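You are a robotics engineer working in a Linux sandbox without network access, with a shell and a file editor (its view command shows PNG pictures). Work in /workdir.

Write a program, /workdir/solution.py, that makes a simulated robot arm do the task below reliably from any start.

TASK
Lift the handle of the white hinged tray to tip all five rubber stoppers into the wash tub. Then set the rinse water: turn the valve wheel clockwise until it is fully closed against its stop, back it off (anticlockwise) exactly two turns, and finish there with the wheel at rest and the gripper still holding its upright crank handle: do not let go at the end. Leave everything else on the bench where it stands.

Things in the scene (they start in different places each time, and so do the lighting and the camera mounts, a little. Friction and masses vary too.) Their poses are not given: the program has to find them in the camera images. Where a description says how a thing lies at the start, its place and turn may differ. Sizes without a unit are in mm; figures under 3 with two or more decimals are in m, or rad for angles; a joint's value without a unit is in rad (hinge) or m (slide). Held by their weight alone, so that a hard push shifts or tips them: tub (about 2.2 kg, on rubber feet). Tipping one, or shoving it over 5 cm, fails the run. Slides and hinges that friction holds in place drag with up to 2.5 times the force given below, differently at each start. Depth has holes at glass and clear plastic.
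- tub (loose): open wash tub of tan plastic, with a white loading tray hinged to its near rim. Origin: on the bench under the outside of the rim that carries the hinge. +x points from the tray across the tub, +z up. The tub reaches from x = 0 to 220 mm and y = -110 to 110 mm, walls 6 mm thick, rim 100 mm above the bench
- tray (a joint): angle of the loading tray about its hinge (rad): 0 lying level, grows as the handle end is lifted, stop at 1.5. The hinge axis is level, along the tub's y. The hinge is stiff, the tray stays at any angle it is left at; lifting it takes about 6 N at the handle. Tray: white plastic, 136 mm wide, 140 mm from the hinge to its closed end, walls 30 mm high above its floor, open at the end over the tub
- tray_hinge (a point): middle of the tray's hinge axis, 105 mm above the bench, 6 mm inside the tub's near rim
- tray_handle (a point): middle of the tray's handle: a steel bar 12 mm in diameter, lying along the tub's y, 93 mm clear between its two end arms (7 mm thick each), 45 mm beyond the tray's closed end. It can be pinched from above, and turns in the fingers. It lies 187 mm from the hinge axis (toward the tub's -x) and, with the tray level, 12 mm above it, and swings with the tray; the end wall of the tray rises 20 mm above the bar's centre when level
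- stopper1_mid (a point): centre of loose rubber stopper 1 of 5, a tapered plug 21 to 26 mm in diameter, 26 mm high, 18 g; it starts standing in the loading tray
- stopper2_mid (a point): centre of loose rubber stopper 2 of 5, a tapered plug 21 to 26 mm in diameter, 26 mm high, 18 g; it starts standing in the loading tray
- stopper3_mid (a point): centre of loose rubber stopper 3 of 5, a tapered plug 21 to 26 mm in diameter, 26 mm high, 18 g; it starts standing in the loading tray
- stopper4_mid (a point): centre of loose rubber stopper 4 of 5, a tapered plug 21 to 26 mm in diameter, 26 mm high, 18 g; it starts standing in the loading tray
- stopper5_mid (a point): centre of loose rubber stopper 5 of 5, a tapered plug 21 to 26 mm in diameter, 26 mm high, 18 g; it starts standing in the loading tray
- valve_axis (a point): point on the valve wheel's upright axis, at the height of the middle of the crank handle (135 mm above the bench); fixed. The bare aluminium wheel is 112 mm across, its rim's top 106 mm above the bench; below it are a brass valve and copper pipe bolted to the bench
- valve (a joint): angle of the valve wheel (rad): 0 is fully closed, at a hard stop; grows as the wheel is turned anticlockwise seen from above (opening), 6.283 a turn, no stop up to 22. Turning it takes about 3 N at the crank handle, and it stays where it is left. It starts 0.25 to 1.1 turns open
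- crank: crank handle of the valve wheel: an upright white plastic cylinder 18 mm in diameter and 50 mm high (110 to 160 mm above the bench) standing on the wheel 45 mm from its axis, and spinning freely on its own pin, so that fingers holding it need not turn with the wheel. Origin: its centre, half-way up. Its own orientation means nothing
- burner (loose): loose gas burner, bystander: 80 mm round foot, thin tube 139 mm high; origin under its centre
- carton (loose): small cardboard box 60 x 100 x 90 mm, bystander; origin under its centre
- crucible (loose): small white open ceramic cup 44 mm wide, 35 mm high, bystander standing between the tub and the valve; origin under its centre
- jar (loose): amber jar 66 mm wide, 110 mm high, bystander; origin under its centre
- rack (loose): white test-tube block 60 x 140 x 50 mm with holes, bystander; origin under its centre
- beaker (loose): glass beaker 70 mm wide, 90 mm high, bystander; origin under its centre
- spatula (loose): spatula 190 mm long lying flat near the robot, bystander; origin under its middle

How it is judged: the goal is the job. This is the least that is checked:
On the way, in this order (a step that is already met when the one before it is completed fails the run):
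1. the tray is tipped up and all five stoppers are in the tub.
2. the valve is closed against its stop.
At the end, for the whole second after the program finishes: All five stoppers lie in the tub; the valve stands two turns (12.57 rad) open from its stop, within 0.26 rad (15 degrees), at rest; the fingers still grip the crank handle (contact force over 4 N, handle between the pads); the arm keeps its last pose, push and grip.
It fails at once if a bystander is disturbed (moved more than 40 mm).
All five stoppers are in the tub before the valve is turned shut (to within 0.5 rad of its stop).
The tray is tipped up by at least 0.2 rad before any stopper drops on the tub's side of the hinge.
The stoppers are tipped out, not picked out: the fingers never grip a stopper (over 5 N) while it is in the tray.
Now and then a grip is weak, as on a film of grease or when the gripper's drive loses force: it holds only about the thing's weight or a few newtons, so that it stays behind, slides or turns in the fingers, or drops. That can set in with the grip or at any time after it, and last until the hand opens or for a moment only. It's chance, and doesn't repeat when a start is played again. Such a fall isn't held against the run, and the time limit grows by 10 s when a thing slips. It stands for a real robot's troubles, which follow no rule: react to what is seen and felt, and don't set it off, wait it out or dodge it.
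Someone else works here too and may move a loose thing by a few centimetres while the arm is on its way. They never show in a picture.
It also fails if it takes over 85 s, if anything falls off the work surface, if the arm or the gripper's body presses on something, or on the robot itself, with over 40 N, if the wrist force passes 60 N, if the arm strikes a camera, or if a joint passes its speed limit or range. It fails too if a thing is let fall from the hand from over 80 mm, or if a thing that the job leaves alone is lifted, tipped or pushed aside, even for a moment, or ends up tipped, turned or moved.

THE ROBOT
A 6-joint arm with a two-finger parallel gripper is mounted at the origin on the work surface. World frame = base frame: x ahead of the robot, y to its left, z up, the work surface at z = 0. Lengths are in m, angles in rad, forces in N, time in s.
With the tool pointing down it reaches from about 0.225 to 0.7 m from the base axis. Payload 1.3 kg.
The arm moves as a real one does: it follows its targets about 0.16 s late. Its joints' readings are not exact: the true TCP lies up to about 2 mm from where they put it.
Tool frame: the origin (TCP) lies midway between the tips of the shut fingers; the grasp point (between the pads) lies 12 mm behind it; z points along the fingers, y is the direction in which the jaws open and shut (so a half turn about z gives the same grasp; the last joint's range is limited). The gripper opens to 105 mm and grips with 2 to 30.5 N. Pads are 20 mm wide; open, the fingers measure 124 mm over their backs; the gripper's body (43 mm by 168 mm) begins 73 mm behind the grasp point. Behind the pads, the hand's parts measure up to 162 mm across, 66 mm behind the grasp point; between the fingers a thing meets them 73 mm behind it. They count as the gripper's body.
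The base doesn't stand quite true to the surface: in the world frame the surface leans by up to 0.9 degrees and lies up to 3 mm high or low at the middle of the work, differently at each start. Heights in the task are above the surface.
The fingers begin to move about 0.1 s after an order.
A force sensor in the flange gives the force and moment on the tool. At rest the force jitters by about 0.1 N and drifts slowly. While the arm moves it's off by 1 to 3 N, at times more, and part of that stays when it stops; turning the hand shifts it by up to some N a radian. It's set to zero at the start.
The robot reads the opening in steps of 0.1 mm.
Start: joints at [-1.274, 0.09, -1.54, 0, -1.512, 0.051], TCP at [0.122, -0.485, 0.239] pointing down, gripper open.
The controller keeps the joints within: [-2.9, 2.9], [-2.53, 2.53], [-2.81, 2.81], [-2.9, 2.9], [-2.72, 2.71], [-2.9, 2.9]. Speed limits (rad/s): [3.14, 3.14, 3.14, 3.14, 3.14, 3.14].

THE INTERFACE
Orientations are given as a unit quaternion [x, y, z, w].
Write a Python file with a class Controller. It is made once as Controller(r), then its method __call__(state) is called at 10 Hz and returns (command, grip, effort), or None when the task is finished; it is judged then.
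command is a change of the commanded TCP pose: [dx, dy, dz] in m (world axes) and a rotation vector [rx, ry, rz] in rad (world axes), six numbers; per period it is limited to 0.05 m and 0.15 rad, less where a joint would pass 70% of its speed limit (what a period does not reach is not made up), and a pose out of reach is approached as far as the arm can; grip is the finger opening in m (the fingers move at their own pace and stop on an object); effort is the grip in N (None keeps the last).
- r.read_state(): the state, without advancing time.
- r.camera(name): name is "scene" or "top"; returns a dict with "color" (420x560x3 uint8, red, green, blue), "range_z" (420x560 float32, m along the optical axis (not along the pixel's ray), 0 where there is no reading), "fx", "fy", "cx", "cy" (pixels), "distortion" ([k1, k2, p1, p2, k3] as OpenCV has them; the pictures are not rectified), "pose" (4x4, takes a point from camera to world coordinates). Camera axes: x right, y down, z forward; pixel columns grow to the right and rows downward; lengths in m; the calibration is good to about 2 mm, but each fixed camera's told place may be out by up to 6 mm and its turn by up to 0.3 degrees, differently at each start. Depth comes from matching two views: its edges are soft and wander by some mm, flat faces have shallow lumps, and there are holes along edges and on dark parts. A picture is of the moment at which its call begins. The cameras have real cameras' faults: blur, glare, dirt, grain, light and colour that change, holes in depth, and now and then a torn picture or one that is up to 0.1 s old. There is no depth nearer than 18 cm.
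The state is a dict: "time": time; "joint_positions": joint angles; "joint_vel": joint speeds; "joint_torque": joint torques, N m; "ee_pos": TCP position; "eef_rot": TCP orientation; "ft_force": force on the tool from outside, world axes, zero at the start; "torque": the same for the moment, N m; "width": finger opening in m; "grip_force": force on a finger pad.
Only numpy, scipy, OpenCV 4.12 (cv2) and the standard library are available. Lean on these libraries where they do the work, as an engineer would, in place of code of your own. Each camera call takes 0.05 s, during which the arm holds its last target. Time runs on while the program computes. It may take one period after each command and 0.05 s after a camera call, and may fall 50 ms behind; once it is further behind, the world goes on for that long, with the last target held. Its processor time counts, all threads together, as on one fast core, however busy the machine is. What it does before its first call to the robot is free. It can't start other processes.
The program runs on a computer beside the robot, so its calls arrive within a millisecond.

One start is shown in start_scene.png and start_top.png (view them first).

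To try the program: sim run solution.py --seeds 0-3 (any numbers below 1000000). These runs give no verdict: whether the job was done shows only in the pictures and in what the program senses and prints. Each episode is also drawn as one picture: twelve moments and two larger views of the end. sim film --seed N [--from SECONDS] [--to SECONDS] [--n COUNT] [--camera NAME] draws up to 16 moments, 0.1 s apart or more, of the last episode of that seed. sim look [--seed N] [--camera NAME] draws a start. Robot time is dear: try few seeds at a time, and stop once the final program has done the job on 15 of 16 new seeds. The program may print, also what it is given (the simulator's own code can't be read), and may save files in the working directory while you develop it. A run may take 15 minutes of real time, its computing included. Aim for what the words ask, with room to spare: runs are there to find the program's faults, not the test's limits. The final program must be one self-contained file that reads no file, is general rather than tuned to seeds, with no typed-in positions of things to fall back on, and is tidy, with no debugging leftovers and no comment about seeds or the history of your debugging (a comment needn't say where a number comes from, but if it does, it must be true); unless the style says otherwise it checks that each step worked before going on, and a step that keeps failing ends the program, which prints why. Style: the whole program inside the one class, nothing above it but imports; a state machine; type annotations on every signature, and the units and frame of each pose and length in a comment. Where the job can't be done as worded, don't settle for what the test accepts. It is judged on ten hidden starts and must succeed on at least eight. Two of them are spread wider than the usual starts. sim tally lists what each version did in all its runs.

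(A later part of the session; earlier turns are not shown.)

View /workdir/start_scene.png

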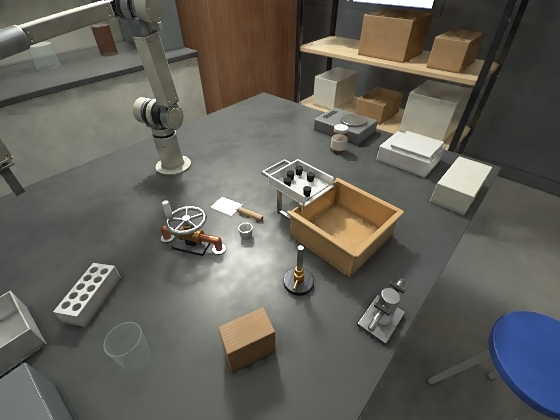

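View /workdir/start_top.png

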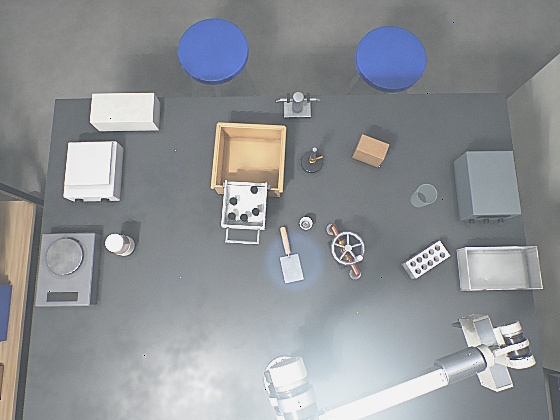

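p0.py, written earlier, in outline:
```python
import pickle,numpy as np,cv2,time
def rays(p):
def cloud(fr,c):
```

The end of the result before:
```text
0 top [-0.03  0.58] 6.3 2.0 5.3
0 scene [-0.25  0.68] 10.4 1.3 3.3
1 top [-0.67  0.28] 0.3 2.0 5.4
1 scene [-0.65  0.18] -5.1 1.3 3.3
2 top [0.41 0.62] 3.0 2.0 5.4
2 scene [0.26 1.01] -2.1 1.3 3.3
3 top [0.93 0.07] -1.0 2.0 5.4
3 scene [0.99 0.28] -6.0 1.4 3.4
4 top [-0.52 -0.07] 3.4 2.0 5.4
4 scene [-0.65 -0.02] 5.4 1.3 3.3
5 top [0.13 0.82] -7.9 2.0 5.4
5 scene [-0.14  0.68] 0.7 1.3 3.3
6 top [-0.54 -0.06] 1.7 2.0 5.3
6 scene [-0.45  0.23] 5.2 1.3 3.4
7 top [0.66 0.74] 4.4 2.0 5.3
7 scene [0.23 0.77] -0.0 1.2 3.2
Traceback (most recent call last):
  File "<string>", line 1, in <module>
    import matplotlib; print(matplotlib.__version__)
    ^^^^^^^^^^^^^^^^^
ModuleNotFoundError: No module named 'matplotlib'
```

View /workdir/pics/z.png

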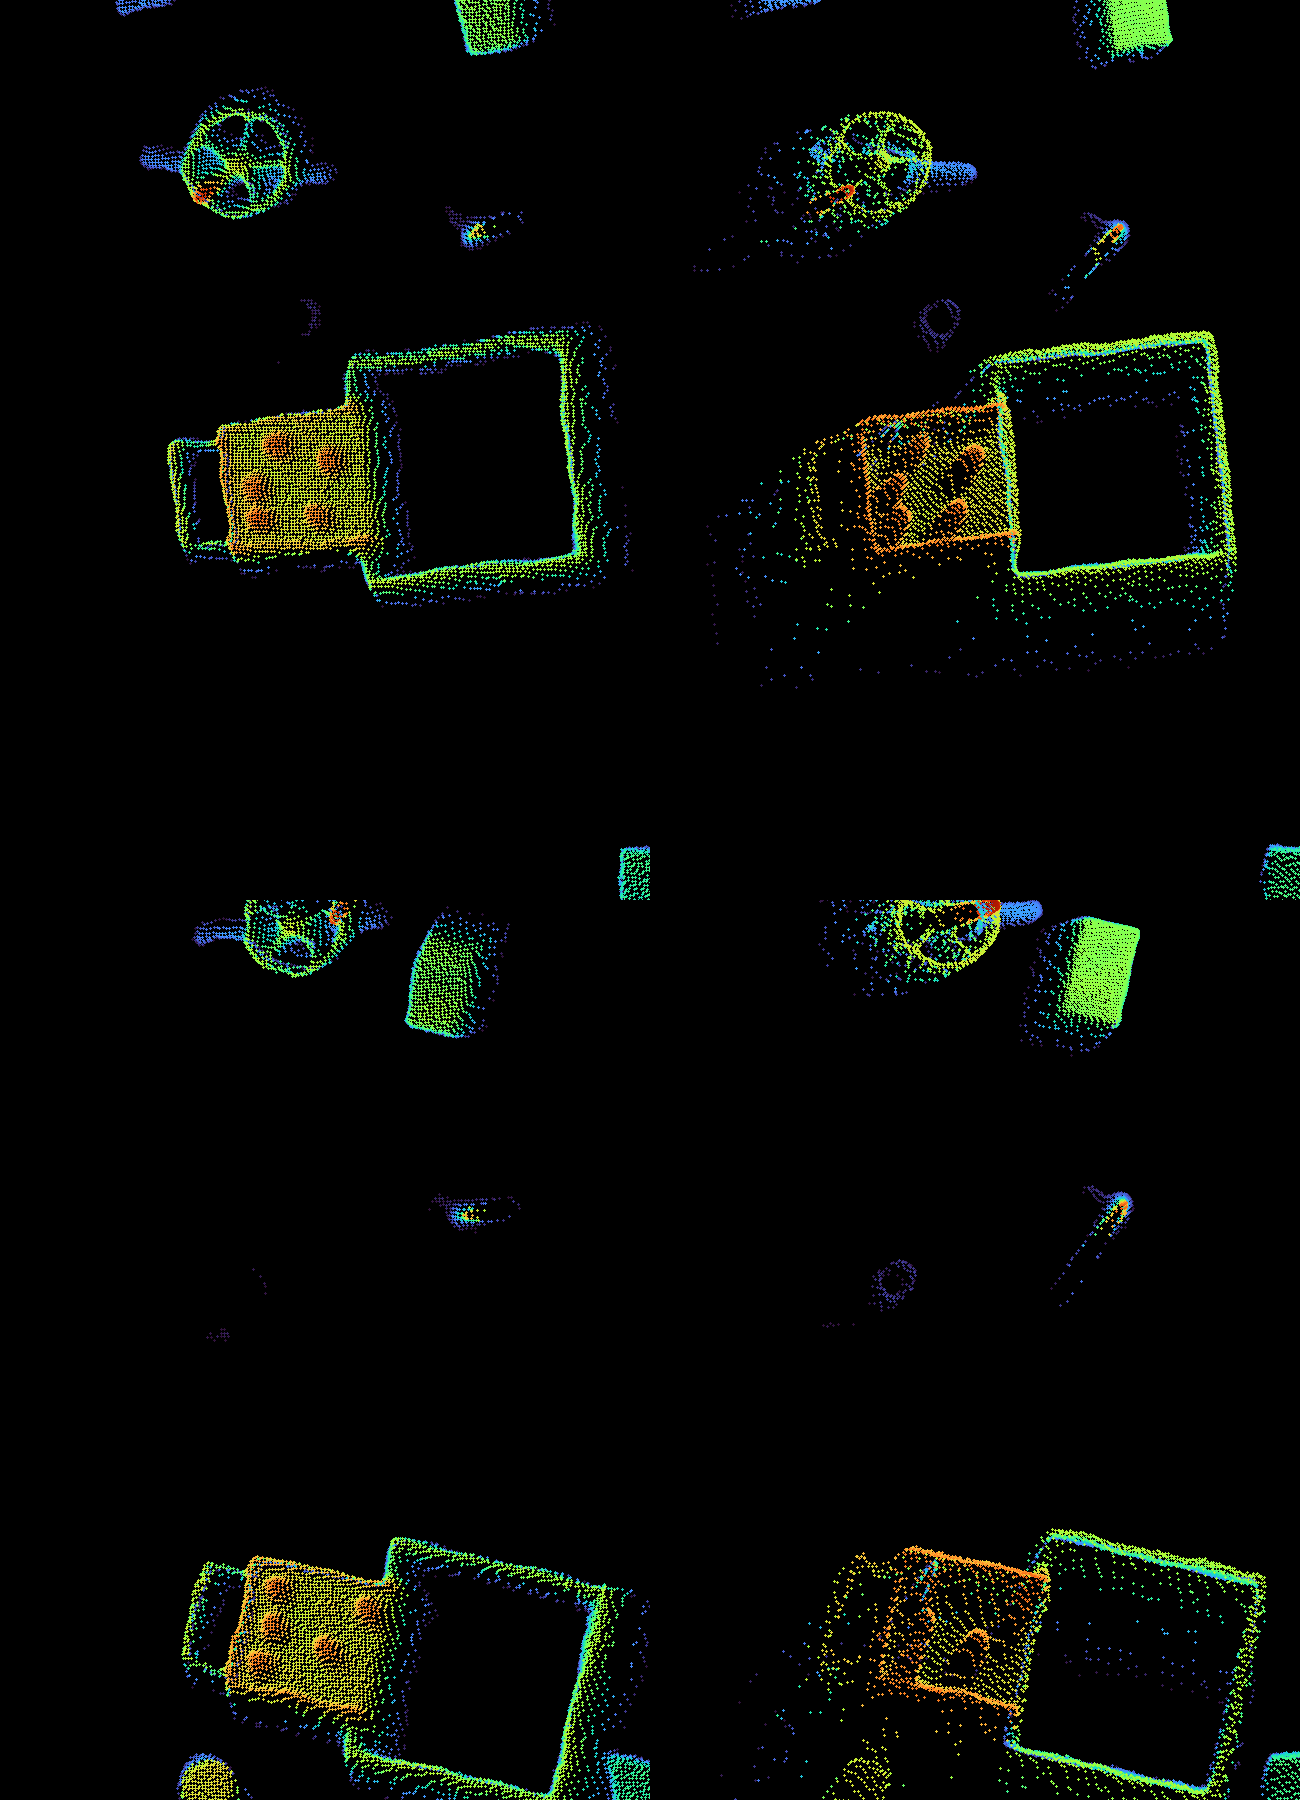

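```bash
cd /workdir; cat > p1.py <<'E'
from p0 import *
from scipy.optimize import minimize
def proj(p,w,X):
    W=X.reshape(-1,3).copy(); W[:,2]+=(W[:,0]-.5)*w[0]+W[:,1]*w[1]+w[2]
    C=(W-p['pose'][:3,3])@p['pose'][:3,:3]
    x,y=C[:,0]/C[:,2],C[:,1]/C[:,2]; r=x*x+y*y; k=p['distortion']; f=1+r*(k[0]+r*(k[1]+r*k[4]))
    return np.stack([x*f*p['fx']+p['cx'],y*f*p['fy']+p['cy']],-1).reshape(X.shape[:-1]+(2,)).astype('f4')
def look(img,p,w,X):
    uv=proj(p,w,X); return cv2.remap(img,uv[...,0],uv[...,1],cv2.INTER_LINEAR)
res=.004
gx,gy=np.meshgrid(np.arange(0.1,1.0,res),np.arange(-.65,.65,res),indexing='ij')
a=np.arange(-60,61)*res; TX,TY=np.meshgrid(a,a,indexing='ij')
def tmpl(yaw):
    x=TX*np.cos(yaw)+TY*np.sin(yaw); y=-TX*np.sin(yaw)+TY*np.cos(yaw)
    t=np.zeros(x.shape,'f4')
    t[(x>-.15)&(x<.24)&(abs(y)<.09)]=-.4
    t[(x>-.008)&(x<.226)&(abs(y)<.116)]=1
    t[(x>.012)&(x<.208)&(abs(y)<.098)]=-.4
    t[(x>-.134)&(x<.015)&(abs(y)<.068)]=.6
    return t
rows=[];rows2=[]
for i,fr in enumerate(D):
    S={};occ=0
    for c in('top','scene'):
        P,w,s=cloud(fr,c); H=P[...,2].astype('f4'); S[c]=(H,w)
        h=look(np.nan_to_num(H,nan=.06),fr[0][c],w,np.dstack([gx,gy,gx*0+.103]))
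        occ=occ+np.clip(1-abs(h-.11)/.06,0,1).astype('f4')
    best=max(((cv2.minMaxLoc(cv2.matchTemplate(occ,tmpl(y),cv2.TM_CCORR)),y) for y in np.radians(np.arange(-60,61,3))),key=lambda b:b[0][1])
    (_,sc,_,(j,k)),yaw=best; o=np.array([gx[k+60,0],gy[0,j+60]])
    r=np.hypot(TX,TY)[38:83,38:83]; t=np.where(abs(r-.052)<.007,1,np.where((r>.066)&(r<.085),-.6,np.where(r<.012,1,0))).astype('f4')
    _,s2,_,(j,k)=cv2.minMaxLoc(cv2.matchTemplate(occ,t,cv2.TM_CCORR)); v=np.array([gx[k+22,0],gy[0,j+22]])
    print(i,sc,o,np.degrees(yaw),np.hypot(*o),s2,v,np.hypot(*v))
    row=[];row2=[]
    for c in('top','scene'):
        col=np.mean([f[c]['color'] for f in fr],0).astype('uint8')[:,:,::-1].copy()
        x,y=np.meshgrid(np.arange(-.22,.26,.001),np.arange(-.14,.14,.001))
        for h in (.1,.137):
          X=np.dstack([o[0]+x*np.cos(yaw)-y*np.sin(yaw),o[1]+x*np.sin(yaw)+y*np.cos(yaw),x*0+h])
          im=look(col,fr[0][c],S[c][1],X)
          if h==.1: cv2.rectangle(im,(220,30),(440,250),(0,0,255))
          else: cv2.rectangle(im,(220-134,140-68),(240,140+68),(0,0,255))
          row.append(im)
        x,y=np.meshgrid(np.arange(-.1,.1,.001),np.arange(-.1,.1,.001))
        for h in (.103,.16):
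          X=np.dstack([v[0]+x,v[1]+y,x*0+h]); row2.append(look(col,fr[0][c],S[c][1],X))
          hh=cv2.applyColorMap(np.clip(np.nan_to_num(S[c][0])/.17*255,0,255).astype('uint8'),cv2.COLORMAP_TURBO)
          row2.append(look(hh,fr[0][c],S[c][1],X))
    rows.append(np.hstack(row)); rows2.append(np.hstack(row2))
cv2.imwrite('pics/z.png',np.vstack(rows[:6])); cv2.imwrite('pics/z2.png',np.vstack(rows2))
E
python3 p1.py
```

View /workdir/pics/z.png

View /workdir/pics/z2.png

```text
0 1984.07080078125 [0.604 0.074] -9.0 0.6085162282141706 305.3960266113281 [ 0.484 -0.234] 0.5375983630927462
1 1745.921875 [0.62  0.346] 12.000000000000002 0.7100112675162283 257.4841613769531 [ 0.544 -0.378] 0.6624349024621213
2 2045.1492919921875 [0.616 0.186] -12.000000000000002 0.64346872495872 280.787841796875 [ 0.664 -0.17 ] 0.6854166616008108
3 1984.34326171875 [0.64  0.198] 3.0000000000000004 0.6699283543782879 308.909423828125 [ 0.564 -0.218] 0.6046651966171034
4 1943.6187744140625 [0.56  0.294] -12.000000000000002 0.6324839918922857 315.1499938964844 [ 0.536 -0.126] 0.550610570185499
5 1861.9014892578125 [0.616 0.27 ] -9.0 0.6725741594798309 306.4651794433594 [ 0.604 -0.158] 0.6243236340232527
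6 1938.414794921875 [0.636 0.25 ] -6.000000000000001 0.6833710558693579 285.12847900390625 [ 0.58  -0.238] 0.6269322132415914
7 1973.3125 [0.584 0.322] -9.0 0.666888296493499 316.29541015625 [ 0.432 -0.134] 0.45230520669123425
```

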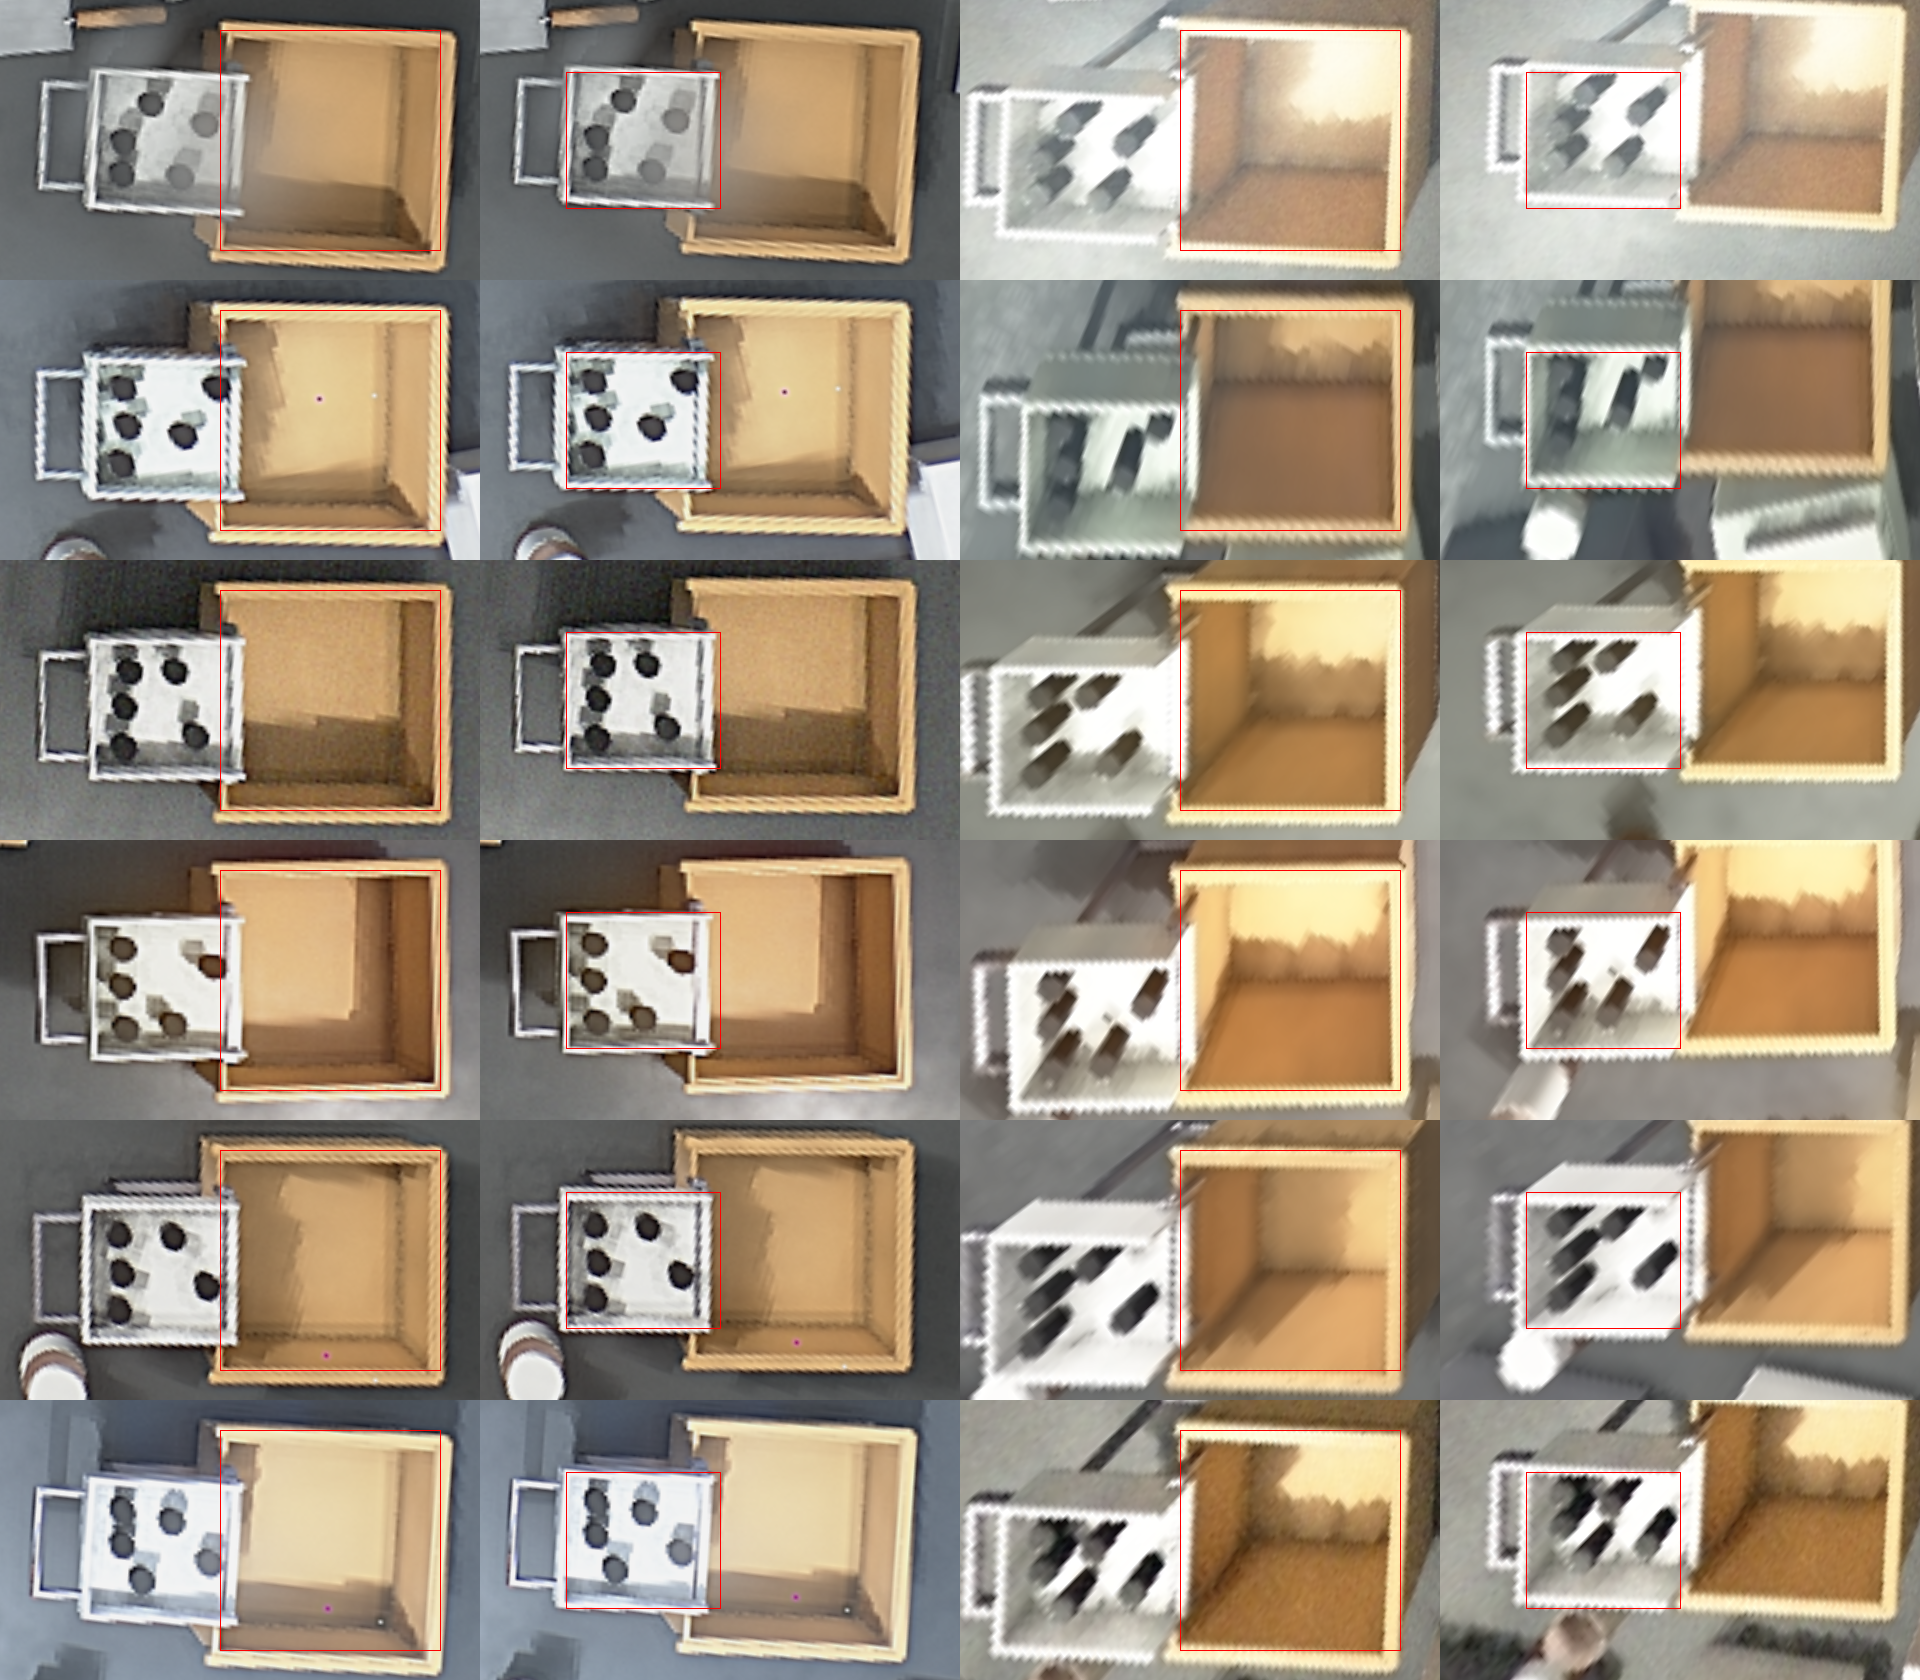

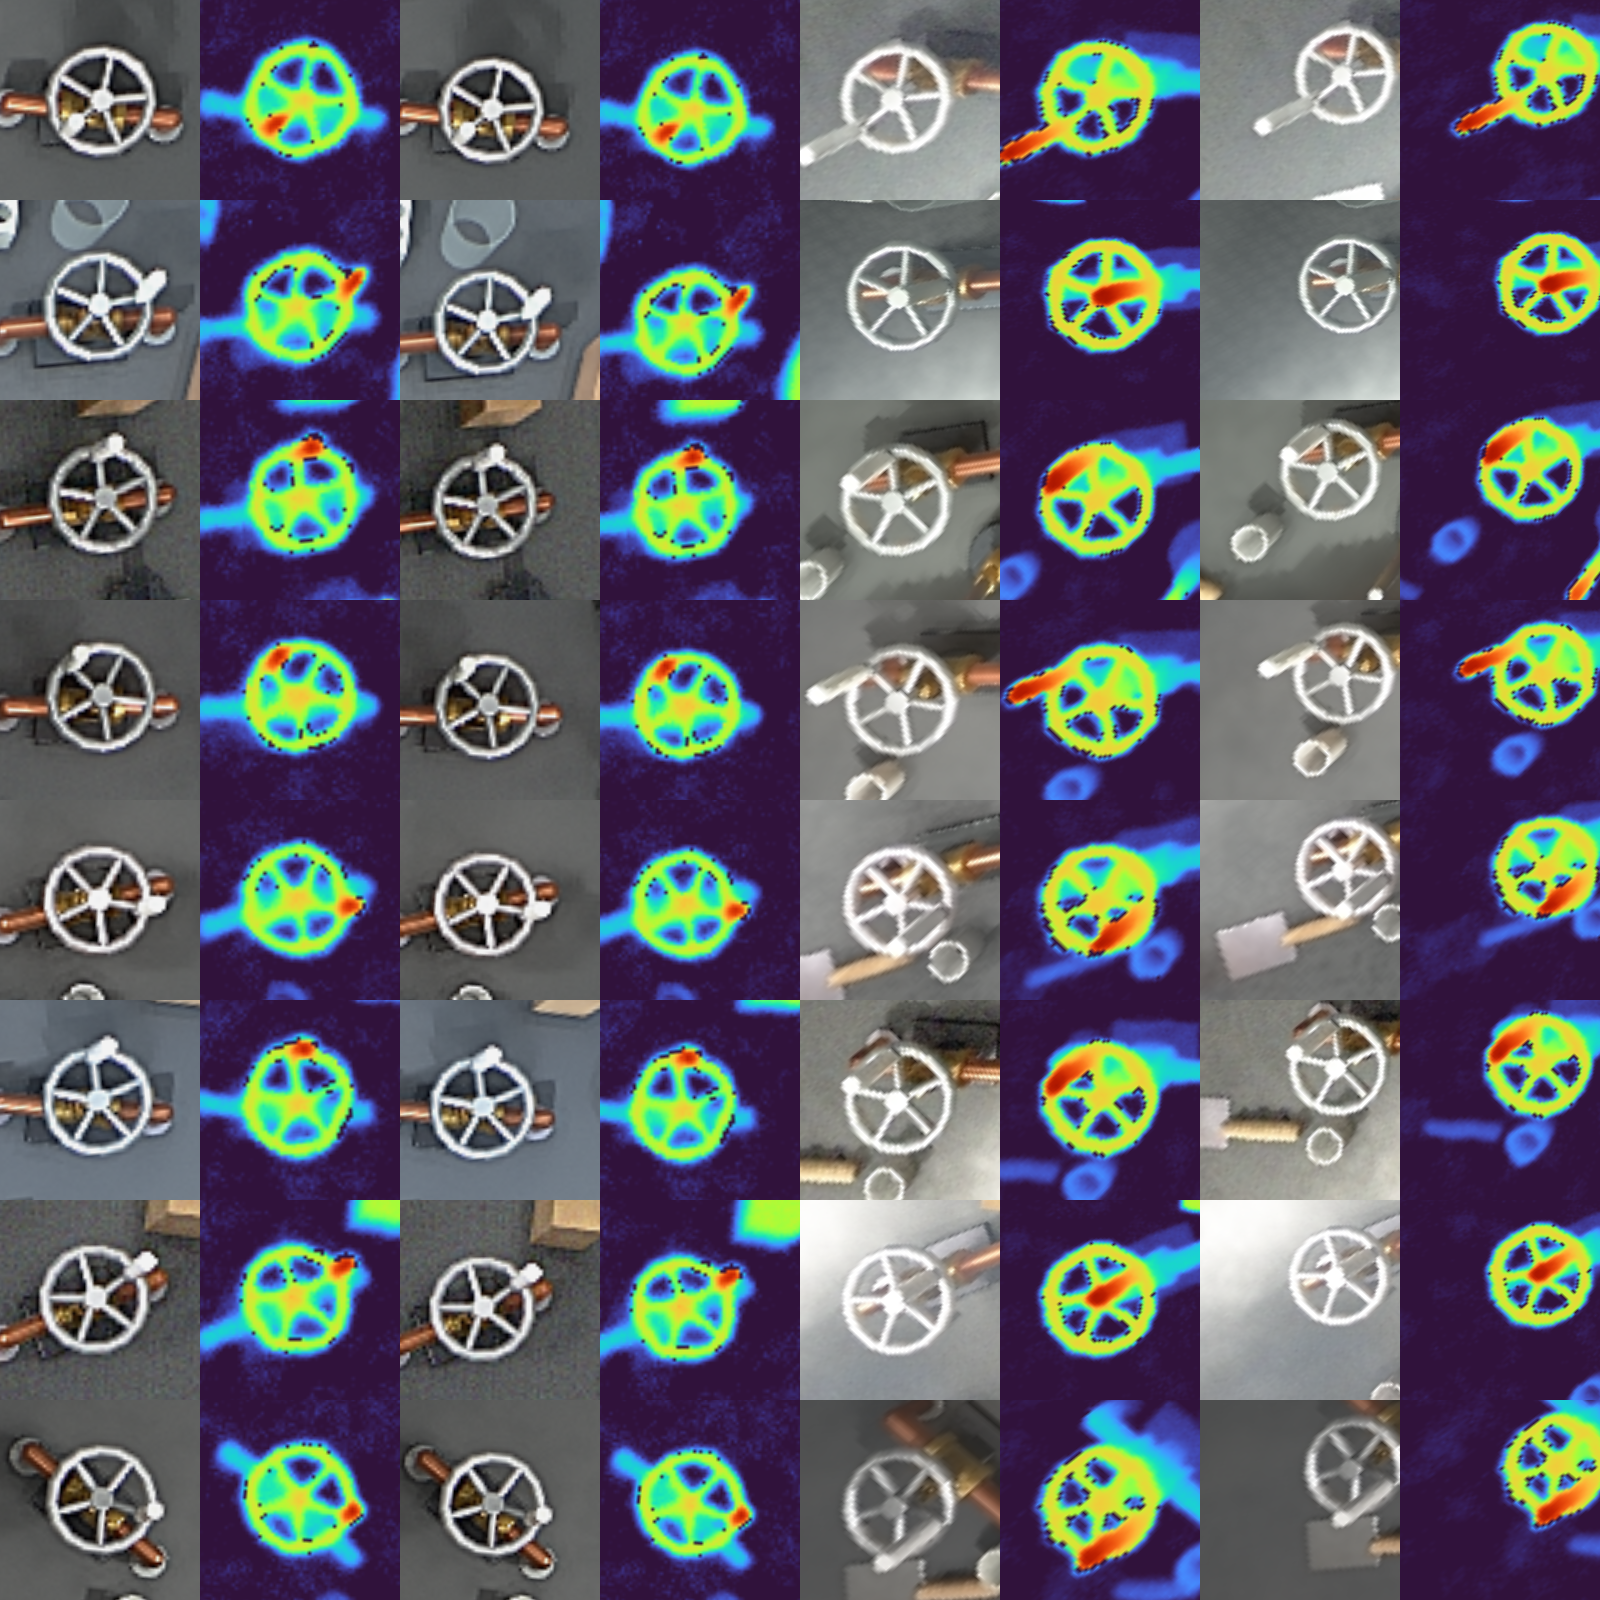

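```bash
cd /workdir; cat > kin.py <<'E'
import numpy as np, pickle
from scipy.spatial.transform import Rotation as R
def ori(yaw,tilt=0,az=0):
    return R.from_rotvec(-tilt*np.array([-np.sin(az),np.cos(az),0]))*R.from_euler('z',yaw)*R.from_euler('x',np.pi)
class Controller:
    def __init__(s, r):
        s.r=r; s.log=[]; s.g=s.run(); st=r.read_state(); s.p=st['ee_pos'].copy(); s.R=R.from_quat(st['eef_rot']); s.w=.105; s.pics=[]
    def go(s,p,Q,T):
        p0,R0=s.p.copy(),s.R; rv=(Q*R0.inv()).as_rotvec(); n=int(T*10)
        for i in range(1,n+1):
            u=i/n; u=u*u*(3-2*u); yield p0+(np.array(p)-p0)*u, R.from_rotvec(rv*u)*R0
        for i in range(6): yield s.p,s.R
    def run(s):
        yield from s.go([.4,-.2,.28],ori(-.4),2)
        yield from s.go([.45,0,.28],ori(1.4),2)
        yield from s.go([.66,0,.28],ori(1.4,.4),2)
        yield from s.go([.73,0,.24],ori(0,.4),2)
        yield from s.go([.5,0,.3],ori(-1,.4,1.3),2)
        yield from s.go([.62,-.25,.33],ori(-.65-np.pi*0,0),2)
        for w in(.105,.045,.012):
            s.w=w
            for i in range(12): yield s.p,s.R
            s.pics.append((s.r.read_state(),s.r.camera('scene'),s.r.camera('top')))
    def __call__(s, st):
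        s.log.append(dict(st,cp=s.p.copy(),cq=s.R.as_quat(),cw=s.w))
        try: p,Q=next(s.g)
        except StopIteration:
            pickle.dump((s.log,s.pics),open('/workdir/data/kin.pkl','wb')); return None
        c=np.r_[p-s.p,(Q*s.R.inv()).as_rotvec()]; s.p,s.R=np.array(p),Q
        return c,s.w,10
E
sim run kin.py --seeds 0; cat > k2.py <<'E'
import pickle,numpy as np,cv2
from scipy.spatial.transform import Rotation as R
from scipy.optimize import least_squares
np.set_printoptions(precision=4,suppress=True,linewidth=200)
L,pics=pickle.load(open('data/kin.pkl','rb'))
for l in L[::3]: print(round(l['time'],1),l['joint_positions'].round(2),((l['ee_pos']-l['cp'])*1e3).round(1),(R.from_quat(l['eef_rot'])*R.from_quat(l['cq']).inv()).magnitude().round(3),l['ft_force'].round(1),round(l['width'],4))
q=np.array([l['joint_positions'] for l in L]);P=np.array([l['ee_pos'] for l in L]);Q=R.from_quat([l['eef_rot'] for l in L])
import itertools
best=None
for sg in itertools.product((1,-1),repeat=5):
    ax=np.array([[0,0,1],[0,sg[0],0],[0,sg[1],0],[0,0,sg[2]],[0,sg[3],0],[0,0,sg[4]]],float)
    Rs=[R.identity(len(q))]
    for j in range(6): Rs.append(Rs[-1]*R.from_rotvec(q[:,j:j+1]*ax[j]))
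    d=Rs[-1].inv()*Q; e=(d*d.mean().inv()).magnitude().max()
    if best is None or e<best[0]: best=(e,sg,Rs,d.mean())
print(best[0],best[1],best[3].as_rotvec())
Rs=best[2]; cols=[(0,2),(1,0),(1,1),(2,0),(2,2),(3,0),(4,2),(4,1),(5,0),(6,2),(6,0),(6,1)]
A=np.stack([Rs[j].as_matrix()[:,:,k].ravel() for j,k in cols],1); x=np.linalg.lstsq(A,P.ravel(),rcond=None)[0]
print(list(zip(cols,x.round(4))),abs(A@x-P.ravel()).max())
cv2.imwrite('pics/z.png',np.hstack([cv2.resize(p[1]['color'][20:280,60:300,::-1],None,fx=2.5,fy=2.5,interpolation=cv2.INTER_CUBIC) for p in pics]))
E
python3 k2.py
```

View /workdir/pics/z.png

```text
seed 0: ran (20.8 s)
  peaks (forces smoothed over 0.04 s; joint_speed as a share of its limit): {'wrist_N': 0.39, 'joint_speed': 0.33}
seed 0 drawn, picture: /workdir/pics/film_9_0.png
1 run
Traceback (most recent call last):
  File "/workdir/k2.py", line 6, in <module>
    for l in L[::3]: print(round(l['time'],1),l['joint_positions'].round(2),((l['ee_pos']-l['cp'])*1e3).round(1),(R.from_quat(l['eef_rot'])*R.from_quat(l['cq']).inv()).magnitude().round(3),l['ft_force'].round(1),round(l['width'],4))
                                                                                                                 ^^^^^^^^^^^^^^^^^^^^^^^^^^^^^^^^^^^^^^^^^^^^^^^^^^^^^^^^^^^^^^^^^^^^^^^^
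AttributeError: 'float' object has no attribute 'round'
```

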